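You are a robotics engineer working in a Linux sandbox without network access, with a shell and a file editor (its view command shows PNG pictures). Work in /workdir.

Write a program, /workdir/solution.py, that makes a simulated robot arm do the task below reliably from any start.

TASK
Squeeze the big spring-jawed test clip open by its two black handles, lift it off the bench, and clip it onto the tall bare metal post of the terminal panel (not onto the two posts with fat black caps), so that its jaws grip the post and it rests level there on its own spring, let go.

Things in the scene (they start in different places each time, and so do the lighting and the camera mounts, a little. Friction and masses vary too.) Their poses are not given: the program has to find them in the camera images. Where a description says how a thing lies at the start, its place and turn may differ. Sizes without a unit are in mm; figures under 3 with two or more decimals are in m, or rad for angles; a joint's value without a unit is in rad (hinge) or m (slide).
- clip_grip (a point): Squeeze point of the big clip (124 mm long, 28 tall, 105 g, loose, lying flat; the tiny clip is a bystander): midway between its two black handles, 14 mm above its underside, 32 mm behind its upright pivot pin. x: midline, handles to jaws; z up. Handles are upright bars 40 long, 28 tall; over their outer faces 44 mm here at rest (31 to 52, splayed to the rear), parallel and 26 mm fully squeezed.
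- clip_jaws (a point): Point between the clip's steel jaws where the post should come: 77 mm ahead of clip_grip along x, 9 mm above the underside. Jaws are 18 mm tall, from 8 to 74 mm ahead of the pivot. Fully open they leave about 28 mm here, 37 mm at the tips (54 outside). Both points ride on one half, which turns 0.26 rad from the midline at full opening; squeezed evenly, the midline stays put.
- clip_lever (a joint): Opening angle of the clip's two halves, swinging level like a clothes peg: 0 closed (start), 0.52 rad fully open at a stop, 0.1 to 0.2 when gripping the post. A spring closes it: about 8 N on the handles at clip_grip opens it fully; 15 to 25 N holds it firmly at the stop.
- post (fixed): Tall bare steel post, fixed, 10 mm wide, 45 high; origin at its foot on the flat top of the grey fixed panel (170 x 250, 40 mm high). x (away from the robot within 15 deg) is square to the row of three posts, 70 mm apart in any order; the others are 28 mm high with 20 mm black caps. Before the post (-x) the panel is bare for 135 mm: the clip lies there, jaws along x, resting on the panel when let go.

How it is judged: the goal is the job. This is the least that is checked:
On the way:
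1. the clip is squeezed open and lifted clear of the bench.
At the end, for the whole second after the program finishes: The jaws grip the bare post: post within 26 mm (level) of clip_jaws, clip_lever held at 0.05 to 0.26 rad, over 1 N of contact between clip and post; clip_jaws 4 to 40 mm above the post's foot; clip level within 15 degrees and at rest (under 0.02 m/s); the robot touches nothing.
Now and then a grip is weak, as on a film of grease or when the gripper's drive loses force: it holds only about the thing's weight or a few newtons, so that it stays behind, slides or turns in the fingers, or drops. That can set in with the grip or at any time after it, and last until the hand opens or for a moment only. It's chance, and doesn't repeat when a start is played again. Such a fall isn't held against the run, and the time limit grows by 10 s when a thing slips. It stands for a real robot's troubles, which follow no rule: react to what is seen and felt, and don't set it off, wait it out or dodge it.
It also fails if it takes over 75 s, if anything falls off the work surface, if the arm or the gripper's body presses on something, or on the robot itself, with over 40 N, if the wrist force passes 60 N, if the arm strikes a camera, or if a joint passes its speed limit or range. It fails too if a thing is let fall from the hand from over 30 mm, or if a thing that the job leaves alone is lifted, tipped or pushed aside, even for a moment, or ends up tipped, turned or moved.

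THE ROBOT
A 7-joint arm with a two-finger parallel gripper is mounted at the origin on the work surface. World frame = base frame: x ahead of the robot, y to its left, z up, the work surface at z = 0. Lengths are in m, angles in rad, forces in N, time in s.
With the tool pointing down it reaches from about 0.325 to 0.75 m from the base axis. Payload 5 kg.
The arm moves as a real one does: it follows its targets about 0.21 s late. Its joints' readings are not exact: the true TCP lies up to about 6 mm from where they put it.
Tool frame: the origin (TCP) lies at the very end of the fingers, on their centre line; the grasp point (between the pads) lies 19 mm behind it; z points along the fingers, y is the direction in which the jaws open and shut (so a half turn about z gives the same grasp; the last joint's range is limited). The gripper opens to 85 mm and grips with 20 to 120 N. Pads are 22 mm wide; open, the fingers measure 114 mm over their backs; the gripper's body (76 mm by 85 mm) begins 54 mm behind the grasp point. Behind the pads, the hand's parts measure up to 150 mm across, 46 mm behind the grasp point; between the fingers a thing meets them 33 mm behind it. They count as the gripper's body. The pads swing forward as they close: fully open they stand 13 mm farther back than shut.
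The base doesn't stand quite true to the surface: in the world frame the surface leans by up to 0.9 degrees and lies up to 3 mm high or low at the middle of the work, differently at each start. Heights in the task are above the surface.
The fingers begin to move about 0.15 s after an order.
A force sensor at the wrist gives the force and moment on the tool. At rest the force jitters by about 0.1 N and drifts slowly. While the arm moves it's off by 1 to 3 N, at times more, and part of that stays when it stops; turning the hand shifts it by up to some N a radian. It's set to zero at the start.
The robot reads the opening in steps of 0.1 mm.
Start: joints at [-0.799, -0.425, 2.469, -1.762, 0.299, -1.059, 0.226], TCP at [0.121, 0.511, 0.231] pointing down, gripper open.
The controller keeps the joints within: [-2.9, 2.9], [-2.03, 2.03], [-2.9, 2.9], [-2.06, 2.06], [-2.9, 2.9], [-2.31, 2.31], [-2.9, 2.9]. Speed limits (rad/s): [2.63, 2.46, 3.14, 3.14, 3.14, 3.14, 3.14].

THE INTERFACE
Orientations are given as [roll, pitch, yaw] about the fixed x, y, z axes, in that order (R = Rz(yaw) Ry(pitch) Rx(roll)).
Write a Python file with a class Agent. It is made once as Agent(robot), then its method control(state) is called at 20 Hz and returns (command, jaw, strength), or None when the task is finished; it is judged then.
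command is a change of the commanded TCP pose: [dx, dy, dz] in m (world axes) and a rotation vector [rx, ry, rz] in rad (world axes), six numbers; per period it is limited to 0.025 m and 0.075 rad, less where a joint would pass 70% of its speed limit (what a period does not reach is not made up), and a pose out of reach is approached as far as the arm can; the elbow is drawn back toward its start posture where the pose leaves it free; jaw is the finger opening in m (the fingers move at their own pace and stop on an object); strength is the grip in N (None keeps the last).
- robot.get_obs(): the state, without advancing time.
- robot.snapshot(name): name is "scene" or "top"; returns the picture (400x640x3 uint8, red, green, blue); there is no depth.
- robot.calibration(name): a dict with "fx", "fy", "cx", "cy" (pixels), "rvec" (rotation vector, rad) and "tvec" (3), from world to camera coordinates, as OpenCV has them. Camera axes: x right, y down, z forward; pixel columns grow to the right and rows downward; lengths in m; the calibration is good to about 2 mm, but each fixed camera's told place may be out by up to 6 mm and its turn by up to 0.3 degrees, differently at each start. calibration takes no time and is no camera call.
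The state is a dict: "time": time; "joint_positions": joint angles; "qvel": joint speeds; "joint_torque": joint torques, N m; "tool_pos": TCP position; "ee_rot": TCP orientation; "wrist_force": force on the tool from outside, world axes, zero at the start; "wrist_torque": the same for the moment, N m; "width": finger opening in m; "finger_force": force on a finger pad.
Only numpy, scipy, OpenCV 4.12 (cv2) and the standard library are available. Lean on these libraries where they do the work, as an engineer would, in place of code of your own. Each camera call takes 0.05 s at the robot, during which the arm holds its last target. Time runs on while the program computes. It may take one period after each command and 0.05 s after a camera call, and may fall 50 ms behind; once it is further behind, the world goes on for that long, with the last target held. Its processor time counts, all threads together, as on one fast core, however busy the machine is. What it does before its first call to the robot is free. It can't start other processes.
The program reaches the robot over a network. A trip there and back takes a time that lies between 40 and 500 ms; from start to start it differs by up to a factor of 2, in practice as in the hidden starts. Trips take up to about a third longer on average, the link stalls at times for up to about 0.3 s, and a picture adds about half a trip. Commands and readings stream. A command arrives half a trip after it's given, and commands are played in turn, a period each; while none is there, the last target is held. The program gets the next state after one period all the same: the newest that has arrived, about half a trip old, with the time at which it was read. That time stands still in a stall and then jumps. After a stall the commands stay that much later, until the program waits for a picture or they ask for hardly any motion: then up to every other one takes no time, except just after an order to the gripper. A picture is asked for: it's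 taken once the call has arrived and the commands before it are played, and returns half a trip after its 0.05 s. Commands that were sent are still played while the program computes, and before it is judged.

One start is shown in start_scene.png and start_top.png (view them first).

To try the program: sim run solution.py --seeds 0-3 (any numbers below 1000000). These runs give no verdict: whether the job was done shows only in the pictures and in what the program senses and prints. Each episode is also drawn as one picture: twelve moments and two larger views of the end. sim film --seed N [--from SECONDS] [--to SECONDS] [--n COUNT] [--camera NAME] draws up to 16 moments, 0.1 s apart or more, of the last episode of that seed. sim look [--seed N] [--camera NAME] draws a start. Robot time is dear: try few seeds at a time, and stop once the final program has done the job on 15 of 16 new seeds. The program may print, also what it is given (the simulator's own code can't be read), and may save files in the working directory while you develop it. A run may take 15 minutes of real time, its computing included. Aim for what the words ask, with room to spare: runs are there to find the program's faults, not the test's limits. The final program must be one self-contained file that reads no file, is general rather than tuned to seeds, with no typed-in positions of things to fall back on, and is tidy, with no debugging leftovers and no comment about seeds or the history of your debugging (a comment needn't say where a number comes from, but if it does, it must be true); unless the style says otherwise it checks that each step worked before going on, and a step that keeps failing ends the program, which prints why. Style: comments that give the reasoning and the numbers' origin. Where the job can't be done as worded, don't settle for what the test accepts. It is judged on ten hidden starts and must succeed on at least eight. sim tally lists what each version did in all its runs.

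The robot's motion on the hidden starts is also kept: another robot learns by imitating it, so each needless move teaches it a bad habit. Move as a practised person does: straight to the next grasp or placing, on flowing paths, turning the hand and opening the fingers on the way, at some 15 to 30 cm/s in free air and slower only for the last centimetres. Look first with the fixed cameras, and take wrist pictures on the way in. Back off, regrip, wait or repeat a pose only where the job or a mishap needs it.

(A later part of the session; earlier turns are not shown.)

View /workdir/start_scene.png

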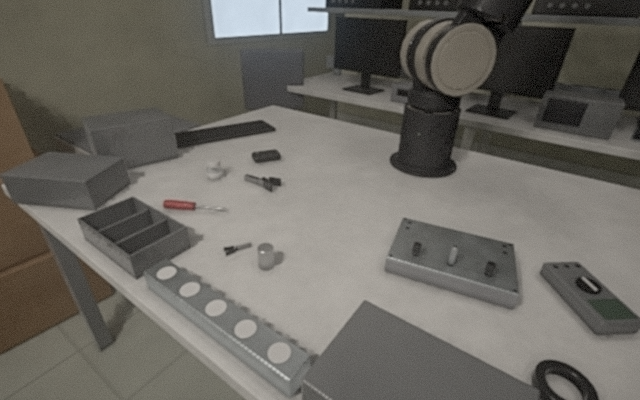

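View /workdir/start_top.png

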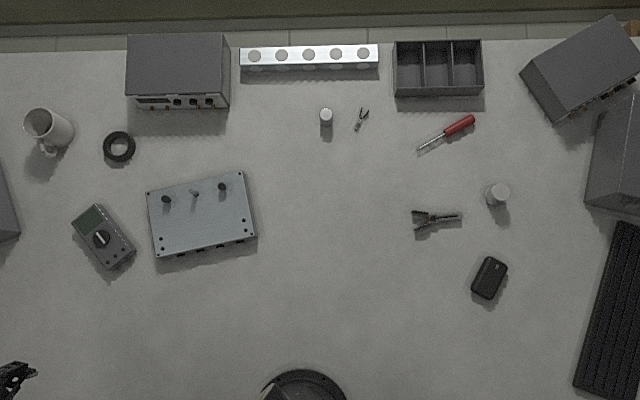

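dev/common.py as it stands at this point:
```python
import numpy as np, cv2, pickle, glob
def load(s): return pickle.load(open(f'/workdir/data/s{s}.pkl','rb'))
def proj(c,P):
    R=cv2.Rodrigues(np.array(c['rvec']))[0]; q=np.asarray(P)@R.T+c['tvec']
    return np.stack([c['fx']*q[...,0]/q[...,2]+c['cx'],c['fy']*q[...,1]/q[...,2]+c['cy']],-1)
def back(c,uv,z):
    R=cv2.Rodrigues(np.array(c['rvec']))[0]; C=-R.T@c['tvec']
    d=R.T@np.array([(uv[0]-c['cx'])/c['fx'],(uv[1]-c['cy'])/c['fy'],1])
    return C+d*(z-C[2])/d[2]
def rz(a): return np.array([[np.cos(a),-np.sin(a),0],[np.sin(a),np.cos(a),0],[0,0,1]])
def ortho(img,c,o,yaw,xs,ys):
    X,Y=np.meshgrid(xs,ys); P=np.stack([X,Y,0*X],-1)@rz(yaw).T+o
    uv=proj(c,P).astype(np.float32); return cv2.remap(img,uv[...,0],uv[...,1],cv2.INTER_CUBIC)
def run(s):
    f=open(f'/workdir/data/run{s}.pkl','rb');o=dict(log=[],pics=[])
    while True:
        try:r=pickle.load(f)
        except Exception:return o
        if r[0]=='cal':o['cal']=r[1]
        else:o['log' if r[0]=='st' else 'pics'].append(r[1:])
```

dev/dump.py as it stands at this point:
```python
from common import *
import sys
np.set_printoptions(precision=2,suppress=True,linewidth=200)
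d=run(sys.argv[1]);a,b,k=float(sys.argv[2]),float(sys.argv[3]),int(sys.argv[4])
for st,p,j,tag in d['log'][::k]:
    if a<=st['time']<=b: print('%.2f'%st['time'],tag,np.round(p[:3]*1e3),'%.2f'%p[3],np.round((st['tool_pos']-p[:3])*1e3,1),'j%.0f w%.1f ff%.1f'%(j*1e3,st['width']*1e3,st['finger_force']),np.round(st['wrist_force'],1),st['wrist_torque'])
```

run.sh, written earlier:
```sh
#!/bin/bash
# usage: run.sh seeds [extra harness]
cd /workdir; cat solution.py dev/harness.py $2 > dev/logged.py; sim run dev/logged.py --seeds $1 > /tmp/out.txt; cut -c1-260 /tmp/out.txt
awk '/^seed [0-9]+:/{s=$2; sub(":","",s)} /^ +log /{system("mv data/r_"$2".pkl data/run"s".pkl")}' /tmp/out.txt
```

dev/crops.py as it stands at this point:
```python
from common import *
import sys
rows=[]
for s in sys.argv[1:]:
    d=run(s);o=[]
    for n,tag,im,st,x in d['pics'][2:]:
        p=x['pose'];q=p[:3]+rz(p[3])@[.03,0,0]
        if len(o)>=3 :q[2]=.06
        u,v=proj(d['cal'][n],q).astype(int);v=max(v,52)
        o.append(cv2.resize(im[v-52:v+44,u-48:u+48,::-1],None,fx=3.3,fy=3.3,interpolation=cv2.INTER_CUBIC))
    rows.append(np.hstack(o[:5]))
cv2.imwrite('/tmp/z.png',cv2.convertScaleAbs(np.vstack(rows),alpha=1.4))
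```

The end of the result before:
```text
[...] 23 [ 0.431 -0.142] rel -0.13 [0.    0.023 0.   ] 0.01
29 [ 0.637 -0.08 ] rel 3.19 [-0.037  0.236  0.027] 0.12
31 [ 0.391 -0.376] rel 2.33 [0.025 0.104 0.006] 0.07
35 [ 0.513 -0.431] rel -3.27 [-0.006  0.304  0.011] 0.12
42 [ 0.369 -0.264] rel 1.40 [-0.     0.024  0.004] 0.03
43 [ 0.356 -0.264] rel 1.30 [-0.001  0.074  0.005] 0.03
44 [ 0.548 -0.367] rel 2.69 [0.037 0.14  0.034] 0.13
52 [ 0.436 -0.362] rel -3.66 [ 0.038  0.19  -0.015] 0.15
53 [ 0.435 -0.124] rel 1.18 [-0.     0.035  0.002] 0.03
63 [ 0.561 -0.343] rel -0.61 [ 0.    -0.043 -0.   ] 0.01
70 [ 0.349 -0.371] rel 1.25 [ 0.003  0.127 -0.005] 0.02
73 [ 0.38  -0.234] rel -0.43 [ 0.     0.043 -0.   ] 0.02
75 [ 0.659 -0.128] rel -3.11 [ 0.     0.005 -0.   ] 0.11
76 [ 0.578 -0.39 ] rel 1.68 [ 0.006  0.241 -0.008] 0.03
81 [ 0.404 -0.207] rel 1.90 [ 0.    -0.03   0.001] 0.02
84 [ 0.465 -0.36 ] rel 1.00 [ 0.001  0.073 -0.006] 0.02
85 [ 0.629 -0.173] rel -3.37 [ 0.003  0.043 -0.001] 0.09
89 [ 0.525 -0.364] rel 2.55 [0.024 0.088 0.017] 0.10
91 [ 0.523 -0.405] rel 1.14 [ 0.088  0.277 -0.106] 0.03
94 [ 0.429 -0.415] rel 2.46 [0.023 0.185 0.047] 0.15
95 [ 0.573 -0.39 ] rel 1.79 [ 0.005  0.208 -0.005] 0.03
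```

```bash
cd /workdir; dev/run.sh 0,3,7,29,91,94
```

```text
seed 0: ran (16.9 s, 0.33 s of it while the program computed)
  peaks (forces smoothed over 0.04 s; joint_speed as a share of its limit): {'wrist_N': 11.85, 'joint_speed': 0.23}
  printed:
    log -0.09117
    clip [ 0.411 -0.284 -0.    -0.398] [0.48 0.36 0.58]
    hold [ 0.    -0.    -0.    -0.148  0.   ]
    hand [-0.1  0.5] 0.35
    pitch [0.23, 0.2, 0.26, 0.28, 0.17, 0.17, 0.15, 0.14, 0.13, 0.09, 0.09, 0.1, 0.1, 0.1, 0.1, 0.09, 0.1, 0.11]
    shift [-0.3 -0.1  0.7]
    touch 1.2 [-0.  -0.7  4.8] -1.1
    final -1.0 0.8 yaw -0.005 [0.35 0.4 ]
    The clip is on the post.
seed 3: ran (16.73 s, 0.31 s of it while the program computed)
  peaks (forces smoothed over 0.04 s; joint_speed as a share of its limit): {'wrist_N': 13.37, 'joint_speed': 0.24}
  printed:
    log -0.07993
    clip [ 0.587 -0.321  0.    -1.465] [0.38 0.42 0.45]
    hold [ 0.    -0.024  0.    -0.279  0.   ]
    hand [ 1.5 -0.5] 0.28
    pitch [0.26, 0.29, 0.32, 0.34, 0.32, 0.3, 0.31, 0.29, 0.27, 0.28, 0.26, 0.24, 0.23, 0.21, 0.21, 0.21, 0.2, 0.19]
    shift [ 0.8 -1.9 -1. ]
    touch 4.4 [-0.7  1.2  5. ] -1.0
    final -0.2 -0.3 yaw 0.024 [0.62 0.52]
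    The clip is on the post.
seed 7: ran (17.78 s, 0.31 s of it while the program computed)
  peaks (forces smoothed over 0.04 s; joint_speed as a share of its limit): {'wrist_N': 13.99, 'joint_speed': 0.27}
  printed:
    log -0.08505
    clip [ 0.499 -0.352 -0.003 -0.109] [0.35 0.45 0.52]
    hold [-0.    -0.047 -0.007  0.376  1.   ]
    hand [ 0.2 -0.4] 0.21
    pitch [0.24, 0.23, 0.29, 0.29, 0.2, 0.18, 0.16, 0.15, 0.16, 0.15, 0.14, 0.13, 0.12, 0.12, 0.11, 0.11, 0.12, 0.12]
    shift [ 0.3 -0.1 -0.7]
    touch 3.6 [-0.8 -0.5  8.6] -1.5
    final -0.3 1.3 yaw -0.017 [0.45 0.46]
    The clip is on the post.
seed 29: ran (16.64 s, 0.3 s of it while the program computed)
  peaks (forces smoothed over 0.04 s; joint_speed as a share of its limit): {'wrist_N': 12.88, 'joint_speed': 0.42}
  printed:
    log -0.05817
    clip [ 6.290e-01 -9.800e-02 -1.000e-03  3.068e+00] [0.5  0.53 0.61]
    hold [-0.037  0.234  0.027  0.769  0.565]
    hand [ 0.8 -0.2] 0.3
    pitch [0.24, 0.23, 0.22, 0.24, 0.19, 0.19, 0.18, 0.15, 0.15, 0.13, 0.12, 0.13, 0.13, 0.13, 0.12, 0.12, 0.14, 0.12]
    shift [ 0.8 -1.  -0.4]
    touch 0.8 [ 0.5 -0.   6.2] -1.6
    final 3.8 -1.0 yaw 0.022 [0.71 0.44]
    The clip is on the post.
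seed 91: ran (19.91 s, 0.33 s of it while the program computed)
  peaks (forces smoothed over 0.04 s; joint_speed as a share of its limit): {'wrist_N': 13.11, 'joint_speed': 0.27}
  printed:
    log -0.05774
    clip [ 0.516 -0.409  0.001  0.386] [0.3  0.2  0.48]
    hold [ 0.094  0.305 -0.106  2.865  0.742]
    hand [0.8 0.2] 0.33
    pitch [0.26, 0.32, 0.35, 0.31, 0.31, 0.29, 0.23, 0.23, 0.22, 0.2, 0.19, 0.18, 0.18, 0.18, 0.18, 0.18, 0.19, 0.18]
    shift [ 0.1 -1.1  0.1]
    touch -0.4 [-0.5  0.5  4.8] -0.8
    final 0.0 -1.1 yaw 0.013 [0.4  0.39]
    The clip is on the post.
seed 94: ran (19.61 s, 0.4 s of it while the program computed)
  peaks (forces smoothed over 0.04 s; joint_speed as a share of its limit): {'wrist_N': 15.49, 'joint_speed': 0.44}
  printed:
    log -0.11447
    clip [ 4.360e-01 -4.010e-01 -1.000e-03  1.697e+00] [0.47 0.55 0.57]
    gate
    hold [0.029 0.155 0.043 0.376 0.264]
    hand [ 1.7 -1.4] 0.27
    pitch [0.31, 0.31, 0.34, 0.32, 0.24, 0.23, 0.19, 0.18, 0.19, 0.2, 0.17, 0.19, 0.21, 0.2, 0.17, 0.17, 0.18, 0.17]
    shift [ 1.8 -1.6 -2.5]
    touch 2.6 [ 0.2  0.1 10.7] -1.0
    final 5.8 1.7 yaw 0.006 [0.31 0.45]
    The clip is on the post.
seed 0 drawn, picture: /workdir/pics/film_28_0.png
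seed 3 drawn, picture: /workdir/pics/film_28_3.png
seed 7 drawn, picture: /workdir/pics/film_28_7.png
seed 29 drawn, picture: /workdir/pics/film_28_29.png
seed 91 drawn, picture: /workdir/pics/film_28_91.png
seed 94 drawn, picture: /workdir/pics/film_28_94.png
6 run
```

View /workdir/pics/film_28_3.png

```bash
cd /workdir/dev; cat > crops.py <<'E'
from common import *
import sys
rows=[]
for s in sys.argv[1:]:
    d=run(s);o=[];q=None
    for n,tag,im,st,x in d['pics'][2:]:
        p=x['pose']
        if n=='scene':q=p[:3]+rz(p[3])@[.03,0,0];q0=q.copy()
        else:q=np.r_[q0[:2],.05]
        u,v=proj(d['cal'][n],q).astype(int);v=max(v,48)
        o.append(cv2.resize(im[v-48:v+48,u-48:u+48,::-1],None,fx=3.3,fy=3.3,interpolation=cv2.INTER_CUBIC))
    rows.append(np.hstack(o[-2:]));cv2.putText(rows[-1],s,(5,20),0,.7,(0,0,255),2)
while len(rows)%3: rows.append(rows[0]*0)
cv2.imwrite('/tmp/z.png',cv2.convertScaleAbs(np.vstack([np.hstack(rows[i:i+3]) for i in range(0,len(rows),3)]),alpha=1.3))
E
python3 crops.py 0 3 7 29 91 94; python3 dump.py 3 4.5 20 2 | cut -c1-150;  python3 dump.py 94 5 9 3 | cut -c1-150
```

View /tmp/z.png

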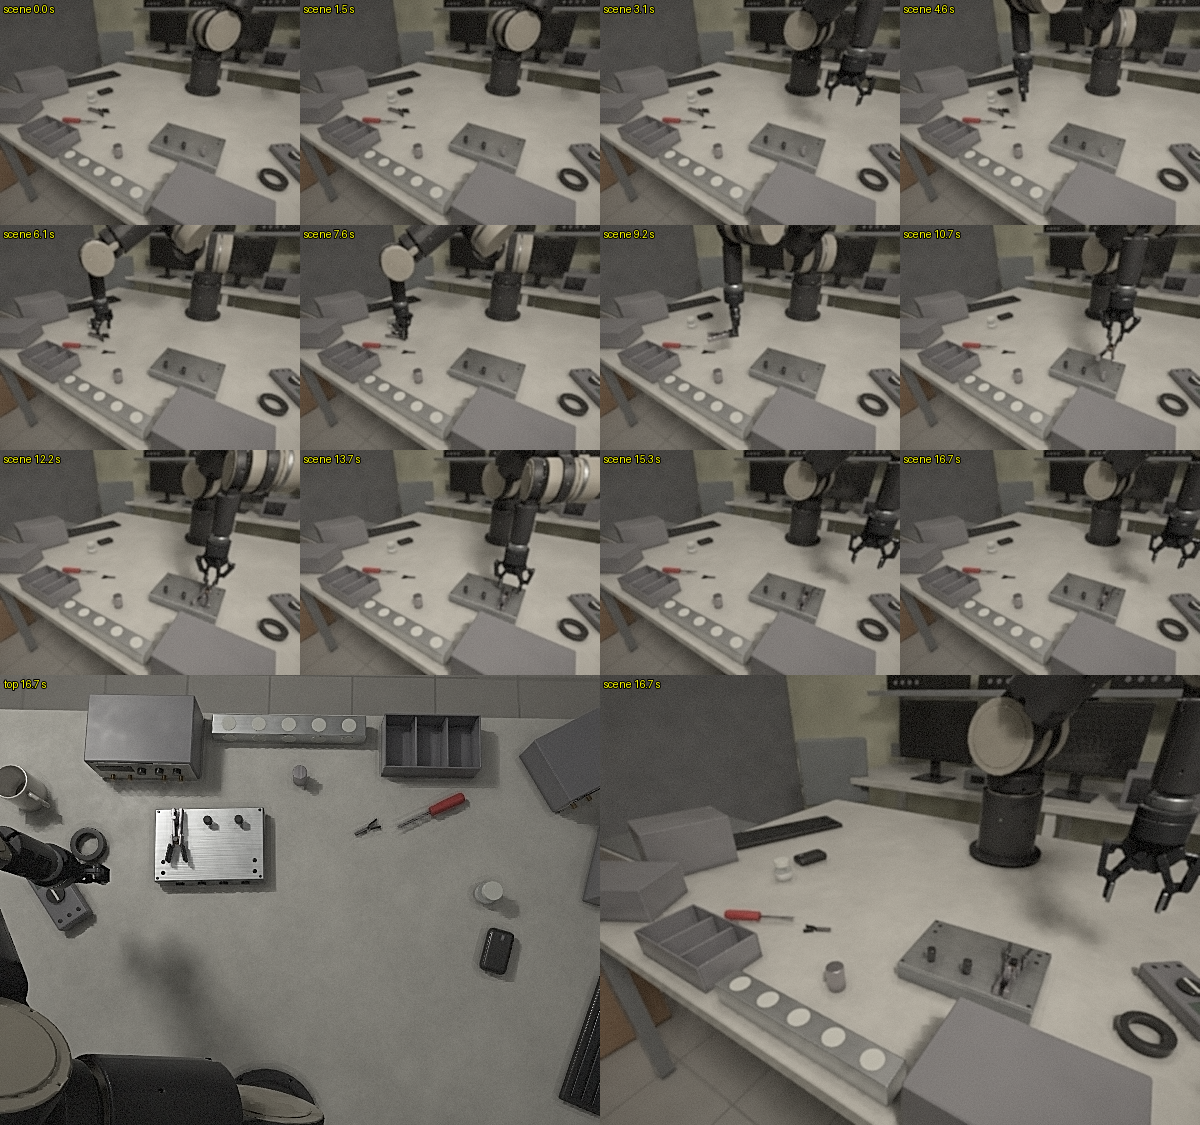

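```text
4.58 pick [ 601. -278.  141.] -1.36 [ 30.1 147.2  12.1] j76 w76.0 ff0.0 [0.4 0.3 0.4] [-0.02  0.01  0.  ]
4.67 pick [ 593. -302.  137.] -1.42 [ 34.8 144.2  14. ] j76 w76.0 ff0.0 [ 0.5  0.2 -0.1] [0.01 0.01 0.  ]
4.78 pick [ 589. -316.  129.] -1.45 [ 34.6 126.7  19.8] j76 w76.0 ff0.0 [-0.1 -1.  -0.2] [-0.02 -0.   -0.02]
4.88 pick [ 587. -321.  116.] -1.46 [ 30.7 104.8  29.6] j76 w76.0 ff0.0 [ 0.4  1.3 -0.9] [0.02 0.   0.  ]
4.95 pick [ 587. -321.  103.] -1.47 [25.5 83.6 41.6] j76 w76.0 ff0.0 [-1.2  0.3 -0.6] [ 0.01  0.01 -0.  ]
5.08 pick [ 587. -321.   89.] -1.47 [15.7 48.5 52.6] j76 w76.0 ff0.0 [ 1.1 -1.5  0.1] [-0.03  0.02 -0.01]
5.17 pick [ 587. -321.   75.] -1.47 [ 8.2 24.3 62.7] j76 w76.0 ff0.0 [-0.2 -1.7  0.3] [-0.03  0.   -0.01]
5.29 pick [ 587. -321.   61.] -1.47 [ 1.3  6.3 67. ] j76 w76.0 ff0.0 [-0.3 -1.3 -0.2] [-0.06  0.05 -0.  ]
5.39 pick [ 587. -321.   49.] -1.47 [ 0.2  1.6 66.4] j76 w76.0 ff0.0 [-0.1 -0.7  0.5] [-0.05  0.02 -0.01]
5.47 pick [ 587. -321.   39.] -1.47 [ 0.7  2.2 64.1] j76 w76.0 ff0.0 [-0.2  0.1 -0.6] [ 0.01 -0.01 -0.02]
5.59 pick [ 587. -321.   32.] -1.47 [ 1.4  3.  55.8] j76 w76.0 ff0.0 [-0.  -0.1 -0.3] [ 0.01 -0.02 -0.  ]
5.69 pick [ 587. -321.   26.] -1.47 [ 1.8  2.9 49.2] j76 w76.0 ff0.0 [-0.4  0.2  0.5] [ 0.02 -0.    0.01]
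5.78 pick [ 587. -321.   20.] -1.47 [ 1.5  2.  44.2] j76 w76.0 ff0.0 [ 0.3 -0.5 -0.1] [-0.01 -0.02  0.  ]
5.89 pick [ 587. -321.   16.] -1.47 [ 0.2  0.8 34.3] j76 w76.0 ff0.0 [-0.7  0.4 -0.1] [ 0.01 -0.01 -0.01]
5.98 pick [ 587. -321.   13.] -1.47 [-0.5  0.3 27.5] j76 w76.0 ff0.0 [-0.5 -0.1 -0.3] [ 0.01  0.01 -0.01]
6.08 pick [ 587. -321.   12.] -1.47 [-0.4  0.4 20.6] j76 w76.0 ff0.0 [-0.2 -0.4 -0.6] [ 0.   -0.    0.01]
6.18 pick/arrive/wait [ 587. -321.   12.] -1.47 [ 0.1  0.9 14.8] j76 w76.0 ff0.0 [ 0.1 -0.5  0. ] [ 0.02 -0.01  0.01]
6.28 pick/arrive/wait [ 587. -321.   12.] -1.47 [ 0.3  1.  10. ] j76 w76.0 ff0.0 [-0.2  0.1 -0.3] [ 0.03  0.01 -0.  ]
6.38 pick/move [ 587. -321.   13.] -1.47 [-0.3  0.5  4.8] j0 w76.0 ff0.0 [-0.1  0.  -0.4] [0.03 0.   0.01]
6.48 pick/move [ 587. -321.   13.] -1.47 [-0.8  0.2  1.2] j0 w76.0 ff0.0 [-0.2 -0.3 -0.1] [ 0.02  0.01 -0.01]
6.57 pick/move [ 587. -321.   14.] -1.47 [-0.7  0.2 -0.8] j0 w76.0 ff0.0 [-0.2 -0.  -0.1] [ 0.03 -0.   -0.  ]
6.65 pick/move [ 587. -321.   15.] -1.47 [-0.2  0.3 -1.8] j0 w76.0 ff0.0 [-0.1  0.  -0.1] [ 0.03 -0.   -0.  ]
6.78 pick/move [ 587. -321.   15.] -1.47 [ 0.1  0.3 -2.3] j0 w72.6 ff0.0 [-0.1 -0.2 -0.2] [0.01 0.   0.  ]
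6.89 pick/move [ 587. -321.   15.] -1.47 [ 0.1  0.2 -2.4] j0 w57.1 ff0.0 [-0.2 -0.2 -0.1] [ 0.01  0.02 -0.  ]
6.99 pick/move [ 587. -321.   15.] -1.47 [ 0.3 -0.1 -2.1] j0 w41.9 ff4.8 [-0.8  1.   9.5] [0.25 0.17 0.  ]
7.09 pick/wait [ 587. -321.   15.] -1.47 [ 0.7 -0.5 -1.1] j0 w26.7 ff6.9 [-1.   0.3 13. ] [ 0.11  0.18 -0.03]
7.18 carry/move [ 587. -321.   16.] -1.47 [ 0.8 -0.4 -0.6] j0 w25.0 ff19.7 [-0.2 -0.3 -1. ] [-0.03 -0.01 -0.01]
7.28 carry/move [ 587. -321.   19.] -1.47 [ 0.6 -0.  -3.4] j0 w25.0 ff19.7 [-0.2 -0.2 -1. ] [ 0.02 -0.01  0.01]
7.32 carry/move [ 587. -321.   29.] -1.47 [  0.5  -0.  -13.4] j0 w25.0 ff19.7 [-0.2 -0.2 -1.1] [ 0.01 -0.01  0.01]
7.47 carry/move [ 587. -321.   46.] -1.47 [  0.1  -0.2 -30.2] j0 w25.0 ff19.7 [-0.1 -0.2 -1.2] [ 0.06 -0.   -0.02]
7.59 carry/move [ 587. -321.   65.] -1.47 [  0.   -0.2 -49.9] j0 w25.0 ff19.7 [-0.2 -0.4 -1.3] [ 0.06 -0.    0.01]
7.67 carry/move [ 587. -321.   85.] -1.46 [ -0.2  -0.2 -69.5] j0 w25.0 ff19.7 [-0.2 -0.4 -1.5] [0.06 0.01 0.  ]
7.77 carry/move [ 589. -317.  103.] -1.46 [ -2.   -3.4 -85.2] j0 w25.0 ff19.7 [-0.2 -0.4 -1.9] [ 0.05  0.01 -0.02]
7.88 carry/move [ 593. -305.  115.] -1.42 [ -7.6 -15.5 -88.2] j0 w25.0 ff19.7 [-0.2 -0.6 -1.4] [0.08 0.02 0.01]
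7.99 carry/move [ 602. -283.  121.] -1.36 [-15.9 -37.8 -77.5] j0 w25.0 ff19.7 [-1.1 -0.4 -1.7] [0.07 0.03 0.01]
8.07 carry/move [ 611. -256.  124.] -1.28 [-23.8 -65.2 -63.5] j0 w25.0 ff19.7 [ 0.4 -0.5 -1.1] [ 0.07  0.   -0.01]
8.18 carry/move [ 620. -227.  126.] -1.20 [-30.7 -93.1 -43.5] j0 w25.0 ff19.7 [-0.5 -1.2 -1.1] [ 0.04  0.   -0.01]
8.29 carry/move [ 627. -198.  128.] -1.12 [ -36.2 -118.5  -26.8] j0 w25.0 ff19.7 [-1.  -0.7  0.1] [-0.01  0.04 -0.01]
8.37 carry/move [ 633. -169.  130.] -1.04 [ -39.4 -140.6  -19.7] j0 w25.0 ff19.7 [-1.1 -1.9 -0.1] [-0.05  0.07 -0.  ]
8.48 carry/move [ 637. -139.  132.] -0.96 [ -35.6 -148.6  -13.4] j0 w25.0 ff19.7 [ 0.1 -1.2 -0.5] [ 0.01  0.03 -0.01]
8.59 carry/move [ 640. -109.  135.] -0.88 [ -29.9 -150.6  -11.3] j0 w25.0 ff19.7 [ 0.3 -0.6 -0.5] [ 0.06 -0.   -0.01]
8.68 carry/move [642. -79. 137.] -0.80 [ -24.1 -154.3  -11.2] j0 w25.0 ff19.7 [ 0.5 -0.7 -0.6] [0.05 0.02 0.01]
8.79 carry/move [643. -50. 139.] -0.72 [ -16.6 -152.8  -11.1] j0 w25.0 ff19.7 [-0.3 -0.3 -1.4] [ 0.08  0.01 -0.  ]
8.85 carry/move [642. -20. 141.] -0.64 [ -11.9 -165.7  -12. ] j0 w25.0 ff19.7 [-0.5 -0.1 -1.4] [ 0.06 -0.01  0.01]
8.97 carry/move [639.  10. 143.] -0.55 [  -3.1 -158.6  -11.3] j0 w25.0 ff19.7 [ 2.1 -1.1 -1.5] [ 0.07  0.01 -0.01]
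9.08 carry/move [635.  40. 145.] -0.47 [   4.6 -156.1  -10.9] j0 w25.0 ff19.7 [ 0.8  1.  -1.7] [0.05 0.03 0.01]
9.18 carry/move [630.  69. 148.] -0.39 [  12.  -155.7  -10.7] j0 w25.0 ff19.7 [ 0.9 -0.5 -0.8] [ 0.07  0.02 -0.  ]
9.28 carry/move [623.  98. 150.] -0.30 [  19.3 -155.   -10.7] j0 w25.0 ff19.7 [-0.4 -0.3 -0.8] [ 0.04  0.03 -0.01]
9.39 carry/move [616. 127. 152.] -0.22 [  26.4 -151.3  -10.6] j0 w25.0 ff19.7 [-0.8 -0.9 -1.1] [ 0.03  0.04 -0.  ]
9.49 carry/move [607. 153. 154.] -0.14 [  32.7 -148.1  -10.5] j0 w25.0 ff19.7 [ 0.1 -0.7 -0.5] [0.04 0.04 0.03]
9.59 carry/move [599. 175. 156.] -0.08 [  36.8 -139.7  -10. ] j0 w25.0 ff19.7 [-0.3 -0.8 -0.3] [ 0.03  0.06 -0.  ]
9.68 carry/move [593. 190. 157.] -0.03 [  39.1 -130.9   -9.5] j0 w25.0 ff19.7 [-0.3 -1.3 -0.5] [ 0.04  0.04 -0.  ]
9.78 carry/move [588. 202. 158.] 0.00 [  37.5 -111.1   -8. ] j0 w25.0 ff19.7 [-0.4 -0.  -0.9] [0.02 0.05 0.  ]
9.89 carry/move [585. 210. 159.] 0.03 [ 32.8 -88.   -6.3] j0 w25.0 ff19.7 [ 0.6 -0.4 -1.5] [ 0.06  0.06 -0.03]
9.95 carry/move [583. 213. 159.] 0.04 [ 29.3 -75.2  -5.2] j0 w25.0 ff19.7 [ 0.1 -0.2 -1.1] [0.06 0.06 0.02]
10.09 carry/move [583. 214. 159.] 0.04 [ 18.3 -42.5  -2.5] j0 w25.0 ff19.7 [ 0.1  0.8 -1.7] [ 0.06  0.07 -0.01]
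10.18 line_up/wait [583. 214. 159.] 0.04 [ 12.7 -28.   -1.3] j0 w25.0 ff19.7 [-0.8  0.5 -1.3] [0.07 0.07 0.  ]
10.29 line_up/wait [583. 214. 159.] 0.04 [  6.6 -14.   -0.5] j0 w25.0 ff19.7 [-0.3 -0.7 -0.7] [0.04 0.08 0.  ]
10.39 line_up/wait [583. 214. 159.] 0.04 [ 3.2 -6.8 -0.3] j0 w25.0 ff19.7 [-0.2  0.7 -1.6] [0.02 0.09 0.01]
11.00 clip_on/move [583. 214. 158.] 0.04 [ 0.2 -0.3  0.9] j0 w25.0 ff19.7 [ 0.2 -0.2 -1.4] [-0.01  0.08  0.01]
11.08 clip_on/move [583. 214. 154.] 0.04 [0.  0.2 5.2] j0 w25.0 ff19.7 [ 0.1 -0.1 -1.4] [-0.    0.08  0.  ]
11.18 clip_on/move [583. 213. 144.] 0.04 [-0.3  0.8 14.8] j0 w25.0 ff19.7 [ 0.1 -0.1 -1.4] [-0.01  0.06 -0.  ]
11.30 clip_on/move [584. 213. 131.] 0.04 [-0.6  1.5 28. ] j0 w25.0 ff19.7 [-0.  -0.3 -1.5] [0.01 0.07 0.  ]
11.38 clip_on/move [584. 212. 117.] 0.04 [-0.8  2.  42. ] j0 w25.0 ff19.7 [ 0.  -0.2 -1.3] [-0.01  0.07  0.01]
11.48 clip_on/move [584. 212. 103.] 0.04 [-0.8  2.7 55.4] j0 w25.0 ff19.7 [-0.4 -0.2 -1.3] [0.01 0.08 0.  ]
11.58 clip_on/move [584. 212.  90.] 0.04 [-0.3  3.3 66. ] j0 w25.0 ff19.7 [-0.2  0.1 -0.5] [ 0.01  0.07 -0.01]
11.70 clip_on/move [584. 212.  79.] 0.04 [-0.1  3.  68. ] j0 w25.0 ff19.7 [-0.1  0.1 -0.5] [-0.    0.08 -0.01]
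11.80 clip_on/move [584. 212.  70.] 0.04 [-0.1  1.7 63.6] j0 w25.0 ff19.7 [-0.6  0.1 -1.6] [ 0.    0.06 -0.01]
11.90 clip_on/move [584. 212.  64.] 0.04 [-0.2  0.2 55.3] j0 w25.0 ff19.7 [ 0.6 -0.1 -0.8] [-0.02  0.06 -0.  ]
12.00 clip_on/move [584. 212.  60.] 0.04 [-0.3 -0.4 45.6] j0 w25.0 ff19.7 [ 0.3  0.3 -1.8] [0.   0.07 0.  ]
12.10 clip_on/move [584. 212.  58.] 0.04 [-0.3 -0.5 35. ] j0 w25.0 ff19.7 [-0.2 -0.4 -1.2] [0.   0.09 0.01]
12.19 clip_on/move [584. 212.  57.] 0.04 [-0.3 -0.4 25.6] j0 w25.0 ff19.7 [-0.1 -0.5 -1.1] [-0.    0.06 -0.01]
12.30 clip_on/set_down [584. 212.  57.] 0.04 [-0.2 -0.2 16.4] j28 w25.0 ff19.7 [-0.4 -0.1 -1. ] [-0.02  0.06 -0.01]
12.40 clip_on/set_down [584. 212.  57.] 0.04 [-0.  0. 10.] j28 w25.0 ff19.7 [ 0.1 -0.1 -0.9] [-0.    0.05 -0.  ]
12.50 clip_on/set_down [584. 212.  57.] 0.04 [0.  0.2 5.4] j28 w25.0 ff19.7 [ 0.2 -0.2 -1.4] [ 0.02  0.1  -0.01]
12.59 clip_on/set_down [584. 212.  56.] 0.04 [0.  0.2 3.7] j28 w25.0 ff19.7 [-0.3  0.1 -1.6] [-0.01  0.05  0.  ]
12.67 clip_on/set_down [584. 212.  55.] 0.04 [0.1 0.3 4. ] j28 w25.0 ff19.8 [-0.5 -0.1  0.4] [-0.03 -0.04 -0.03]
12.80 clip_on/set_down [584. 212.  54.] 0.04 [0.2 0.5 4. ] j28 w27.5 ff5.0 [-0.1 -0.4 -0.6] [-0.06  0.01 -0.02]
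12.90 clip_on/set_down [584. 212.  54.] 0.04 [0.2 0.6 4. ] j28 w27.5 ff5.0 [-0.  -0.2 -0.7] [-0.04  0.01 -0.04]
12.99 clip_on/set_down [584. 212.  53.] 0.04 [0.2 0.8 4. ] j28 w27.5 ff5.0 [-0.1 -0.2 -0.5] [-0.04  0.   -0.02]
13.09 clip_on/set_down/wait [584. 212.  53.] 0.04 [0.2 0.7 3.3] j66 w27.5 ff4.7 [-0.7  1.2  5. ] [0.18 0.14 0.01]
13.18 clip_on/set_down/wait [584. 212.  53.] 0.04 [0.3 0.6 2.2] j66 w27.5 ff4.8 [0.2 2.2 9.2] [ 0.49  0.02 -0.  ]
13.29 clip_on/set_down/wait [584. 212.  53.] 0.04 [0.3 0.5 1.4] j66 w27.5 ff4.8 [0.3 2.  9.4] [ 0.47 -0.02  0.  ]
13.39 clip_on/set_down/wait [584. 212.  53.] 0.04 [0.3 0.6 1.1] j66 w27.5 ff4.8 [-0.   0.6  9.3] [0.15 0.05 0.  ]
13.49 withdraw/move [584. 212.  53.] 0.04 [0.4 0.6 0.8] j66 w27.5 ff4.8 [-0.1 -0.1  9.5] [-0.02  0.08  0.01]
13.60 withdraw/move [584. 212.  55.] 0.04 [-0.   0.4 -2. ] j66 w40.9 ff3.3 [ 0.  -0.2 -1.1] [-0.    0.01  0.  ]
13.69 withdraw/move [584. 212.  62.] 0.04 [-0.3  0.3 -9.3] j66 w54.4 ff0.0 [-0.1 -0.1 -0.1] [ 0.01  0.02 -0.  ]
13.78 withdraw/move [584. 212.  74.] 0.04 [ -0.2   0.3 -21.2] j66 w65.6 ff0.0 [-0.  -0.3  0. ] [0.01 0.02 0.01]
13.90 withdraw/move [583. 213.  88.] 0.04 [  0.2  -0.8 -34.9] j66 w66.0 ff0.0 [-0.  -0.1 -0.2] [ 0.    0.01 -0.  ]
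13.98 withdraw/move [581. 219. 101.] 0.04 [  3.   -7.3 -47.6] j66 w66.0 ff0.0 [-0.1  0.  -0.2] [ 0.    0.02 -0.  ]
14.11 withdraw/move [574. 235. 112.] 0.04 [  8.7 -24.6 -55.9] j66 w66.0 ff0.0 [-0.6  0.2 -0.8] [0.   0.02 0.  ]
14.18 withdraw/move [564. 259. 121.] 0.04 [ 19.2 -49.  -61.1] j66 w66.0 ff0.0 [ 0.  -0.5 -1. ] [-0.02  0.01  0.02]
14.30 withdraw/move [551. 284. 131.] 0.04 [ 32.7 -73.4 -55.8] j66 w66.0 ff0.0 [ 0.5  0.2 -0.4] [-0.01 -0.   -0.02]
14.40 withdraw/move [537. 309. 140.] 0.04 [ 46.3 -94.7 -50.9] j66 w66.0 ff0.0 [ 0.2 -0.7  0.1] [-0.06  0.01  0.01]
14.50 withdraw/move [523. 333. 149.] 0.04 [  57.9 -109.7  -46.6] j66 w66.0 ff0.0 [ 0.4 -0.7 -0.1] [-0.04 -0.02 -0.01]
14.60 withdraw/move [511. 351. 156.] 0.04 [  62.8 -111.8  -42.6] j66 w66.0 ff0.0 [ 0.4 -1.5  0. ] [-0.06 -0.   -0.01]
14.68 withdraw/move [505. 359. 159.] 0.04 [  61.4 -104.5  -39. ] j66 w66.0 ff0.0 [ 0.3 -1.6 -0.6] [-0.05 -0.01 -0.  ]
14.78 withdraw/move [504. 361. 160.] 0.04 [ 49.7 -80.2 -30. ] j66 w66.0 ff0.0 [ 0.1 -0.5 -0.3] [-0.02  0.   -0.01]
14.89  [504. 362. 160.] 0.04 [ 34.9 -53.4 -20.2] j66 w66.0 ff0.0 [-0.2 -0.7  0.4] [0.01 0.02 0.01]
5.03 pick [ 485. -329.  143.] 1.70 [ 72.1 188.3  16.4] j76 w76.0 ff0.0 [ 0.2 -0.  -0.2] [ 0.08 -0.03 -0.  ]
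5.17 pick [ 461. -366.  139.] 1.71 [ 87.  184.2  16.7] j76 w76.0 ff0.0 [0.3 0.3 0.6] [ 0.09 -0.02  0.02]
5.33 pick [ 442. -393.  131.] 1.72 [ 91.8 166.6  20.9] j76 w76.0 ff0.0 [-0.5  1.2  0.3] [ 0.07 -0.03  0.02]
5.46 pick [ 436. -401.  114.] 1.73 [ 83.6 140.1  35.1] j76 w76.0 ff0.0 [-0.6 -0.6 -0.5] [ 0.08 -0.03  0.01]
5.60 pick [ 436. -401.   93.] 1.73 [ 65.7 102.6  52.7] j76 w76.0 ff0.0 [ 0.6 -0.8 -1. ] [ 0.09 -0.03  0.01]
5.77 pick [ 436. -401.   72.] 1.73 [40.9 60.  70.2] j76 w76.0 ff0.0 [ 0.5  1.2 -0.4] [ 0.07 -0.01  0.01]
5.92 pick [ 436. -401.   52.] 1.73 [17.6 24.8 85.4] j76 w76.0 ff0.0 [-0.4 -0.6  1.3] [ 0.04  0.03 -0.01]
6.06 pick/arrive/wait [ 436. -401.   41.] 1.73 [ 4.9  7.2 84.8] j76 w76.0 ff0.0 [-1.5 -0.7  0.6] [ 0.06  0.01 -0.01]
6.24 pick/arrive/wait [ 436. -401.   41.] 1.73 [-0.4  1.5 60.3] j76 w76.0 ff0.0 [ 0.4 -0.3 -0.2] [ 0.1  -0.02  0.  ]
6.39 pick/arrive/wait [ 436. -401.   41.] 1.73 [-1.   1.1 40.2] j76 w76.0 ff0.0 [ 0.  -0.2 -0. ] [ 0.1  -0.03  0.01]
6.54 pick/arrive/wait [ 436. -401.   41.] 1.73 [-1.1  0.7 20.1] j76 w76.0 ff0.0 [-0.2 -0.2  0. ] [ 0.11 -0.02  0.01]
6.65 pick/arrive/wait [ 436. -401.   41.] 1.73 [-2.6 -0.1  7.3] j76 w76.0 ff0.0 [-0.1  0.4 -0.3] [ 0.1  -0.04  0.  ]
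6.80 pick [ 436. -401.   37.] 1.73 [-3.9 -0.6  3.6] j76 w76.0 ff0.0 [-0.2 -0.1 -0.5] [ 0.08 -0.    0.03]
6.99 pick [ 436. -401.   27.] 1.73 [ 0.5 -0.1 16. ] j76 w76.0 ff0.0 [ 0.1 -0.4  0.2] [ 0.09  0.   -0.02]
7.10 pick [ 436. -401.   18.] 1.73 [ 1.4  0.2 25.2] j76 w76.0 ff0.0 [-0.1 -0.2 -0. ] [ 0.1  -0.01 -0.01]
7.29 pick [ 436. -401.   12.] 1.73 [ 0.6  0.5 29.4] j76 w76.0 ff0.0 [-0.2 -0.4  0.3] [ 0.1 -0.   0. ]
7.43 pick [ 436. -401.   11.] 1.73 [ 1.6  0.8 26.7] j76 w76.0 ff0.0 [ 0.  -0.2  0.4] [ 0.1  -0.02 -0.01]
7.58 pick/arrive/wait [ 436. -401.   11.] 1.73 [ 0.1  0.3 16.9] j76 w76.0 ff0.0 [ 0.3 -0.5  0.1] [ 0.11 -0.01  0.01]
7.73 pick/move [ 436. -401.   11.] 1.73 [-1.4  0.1  7.1] j0 w76.0 ff0.0 [ 0.1  0.1 -0.1] [ 0.11 -0.01 -0.02]
7.87 pick/move [ 436. -401.   11.] 1.73 [-1.3  0.   1.8] j0 w76.0 ff0.0 [0.2 0.  0. ] [ 0.1  -0.02 -0.01]
8.03 pick/move [ 436. -401.   12.] 1.73 [ 0.1  0.4 -0.9] j0 w76.0 ff0.0 [ 0.  -0.1 -0.1] [ 0.1  -0.03 -0.01]
8.17 pick/move [ 436. -401.   14.] 1.73 [ 0.8  0.6 -1.9] j0 w76.0 ff0.0 [ 0.  -0.4 -0. ] [ 0.09 -0.02 -0.01]
8.28 pick/move [ 436. -401.   14.] 1.73 [ 0.9  0.5 -2.1] j0 w73.6 ff0.0 [-0.1 -0.3 -0.1] [ 0.11 -0.01  0.01]
8.47 pick/wait [ 436. -401.   14.] 1.73 [ 0.6 -0.  -2. ] j0 w45.9 ff4.6 [-0.6 -0.4  7.1] [-0.26 -0.01  0.03]
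8.57 pick/wait [ 436. -401.   14.] 1.73 [ 0.4 -0.7 -1.4] j0 w29.2 ff8.9 [ 1.3  0.2 14.7] [-0.19 -0.33  0.04]
8.77 carry/move [ 436. -401.   15.] 1.73 [-0.  -0.5 -1.7] j0 w25.7 ff19.2 [-0.  -0.2 -0.6] [ 0.12 -0.02 -0.  ]
8.94 carry/move [ 436. -401.   27.] 1.73 [  0.2  -0.2 -13.3] j0 w25.7 ff19.2 [ 0.  -0.3 -0.9] [ 0.11 -0.02 -0.  ]
```

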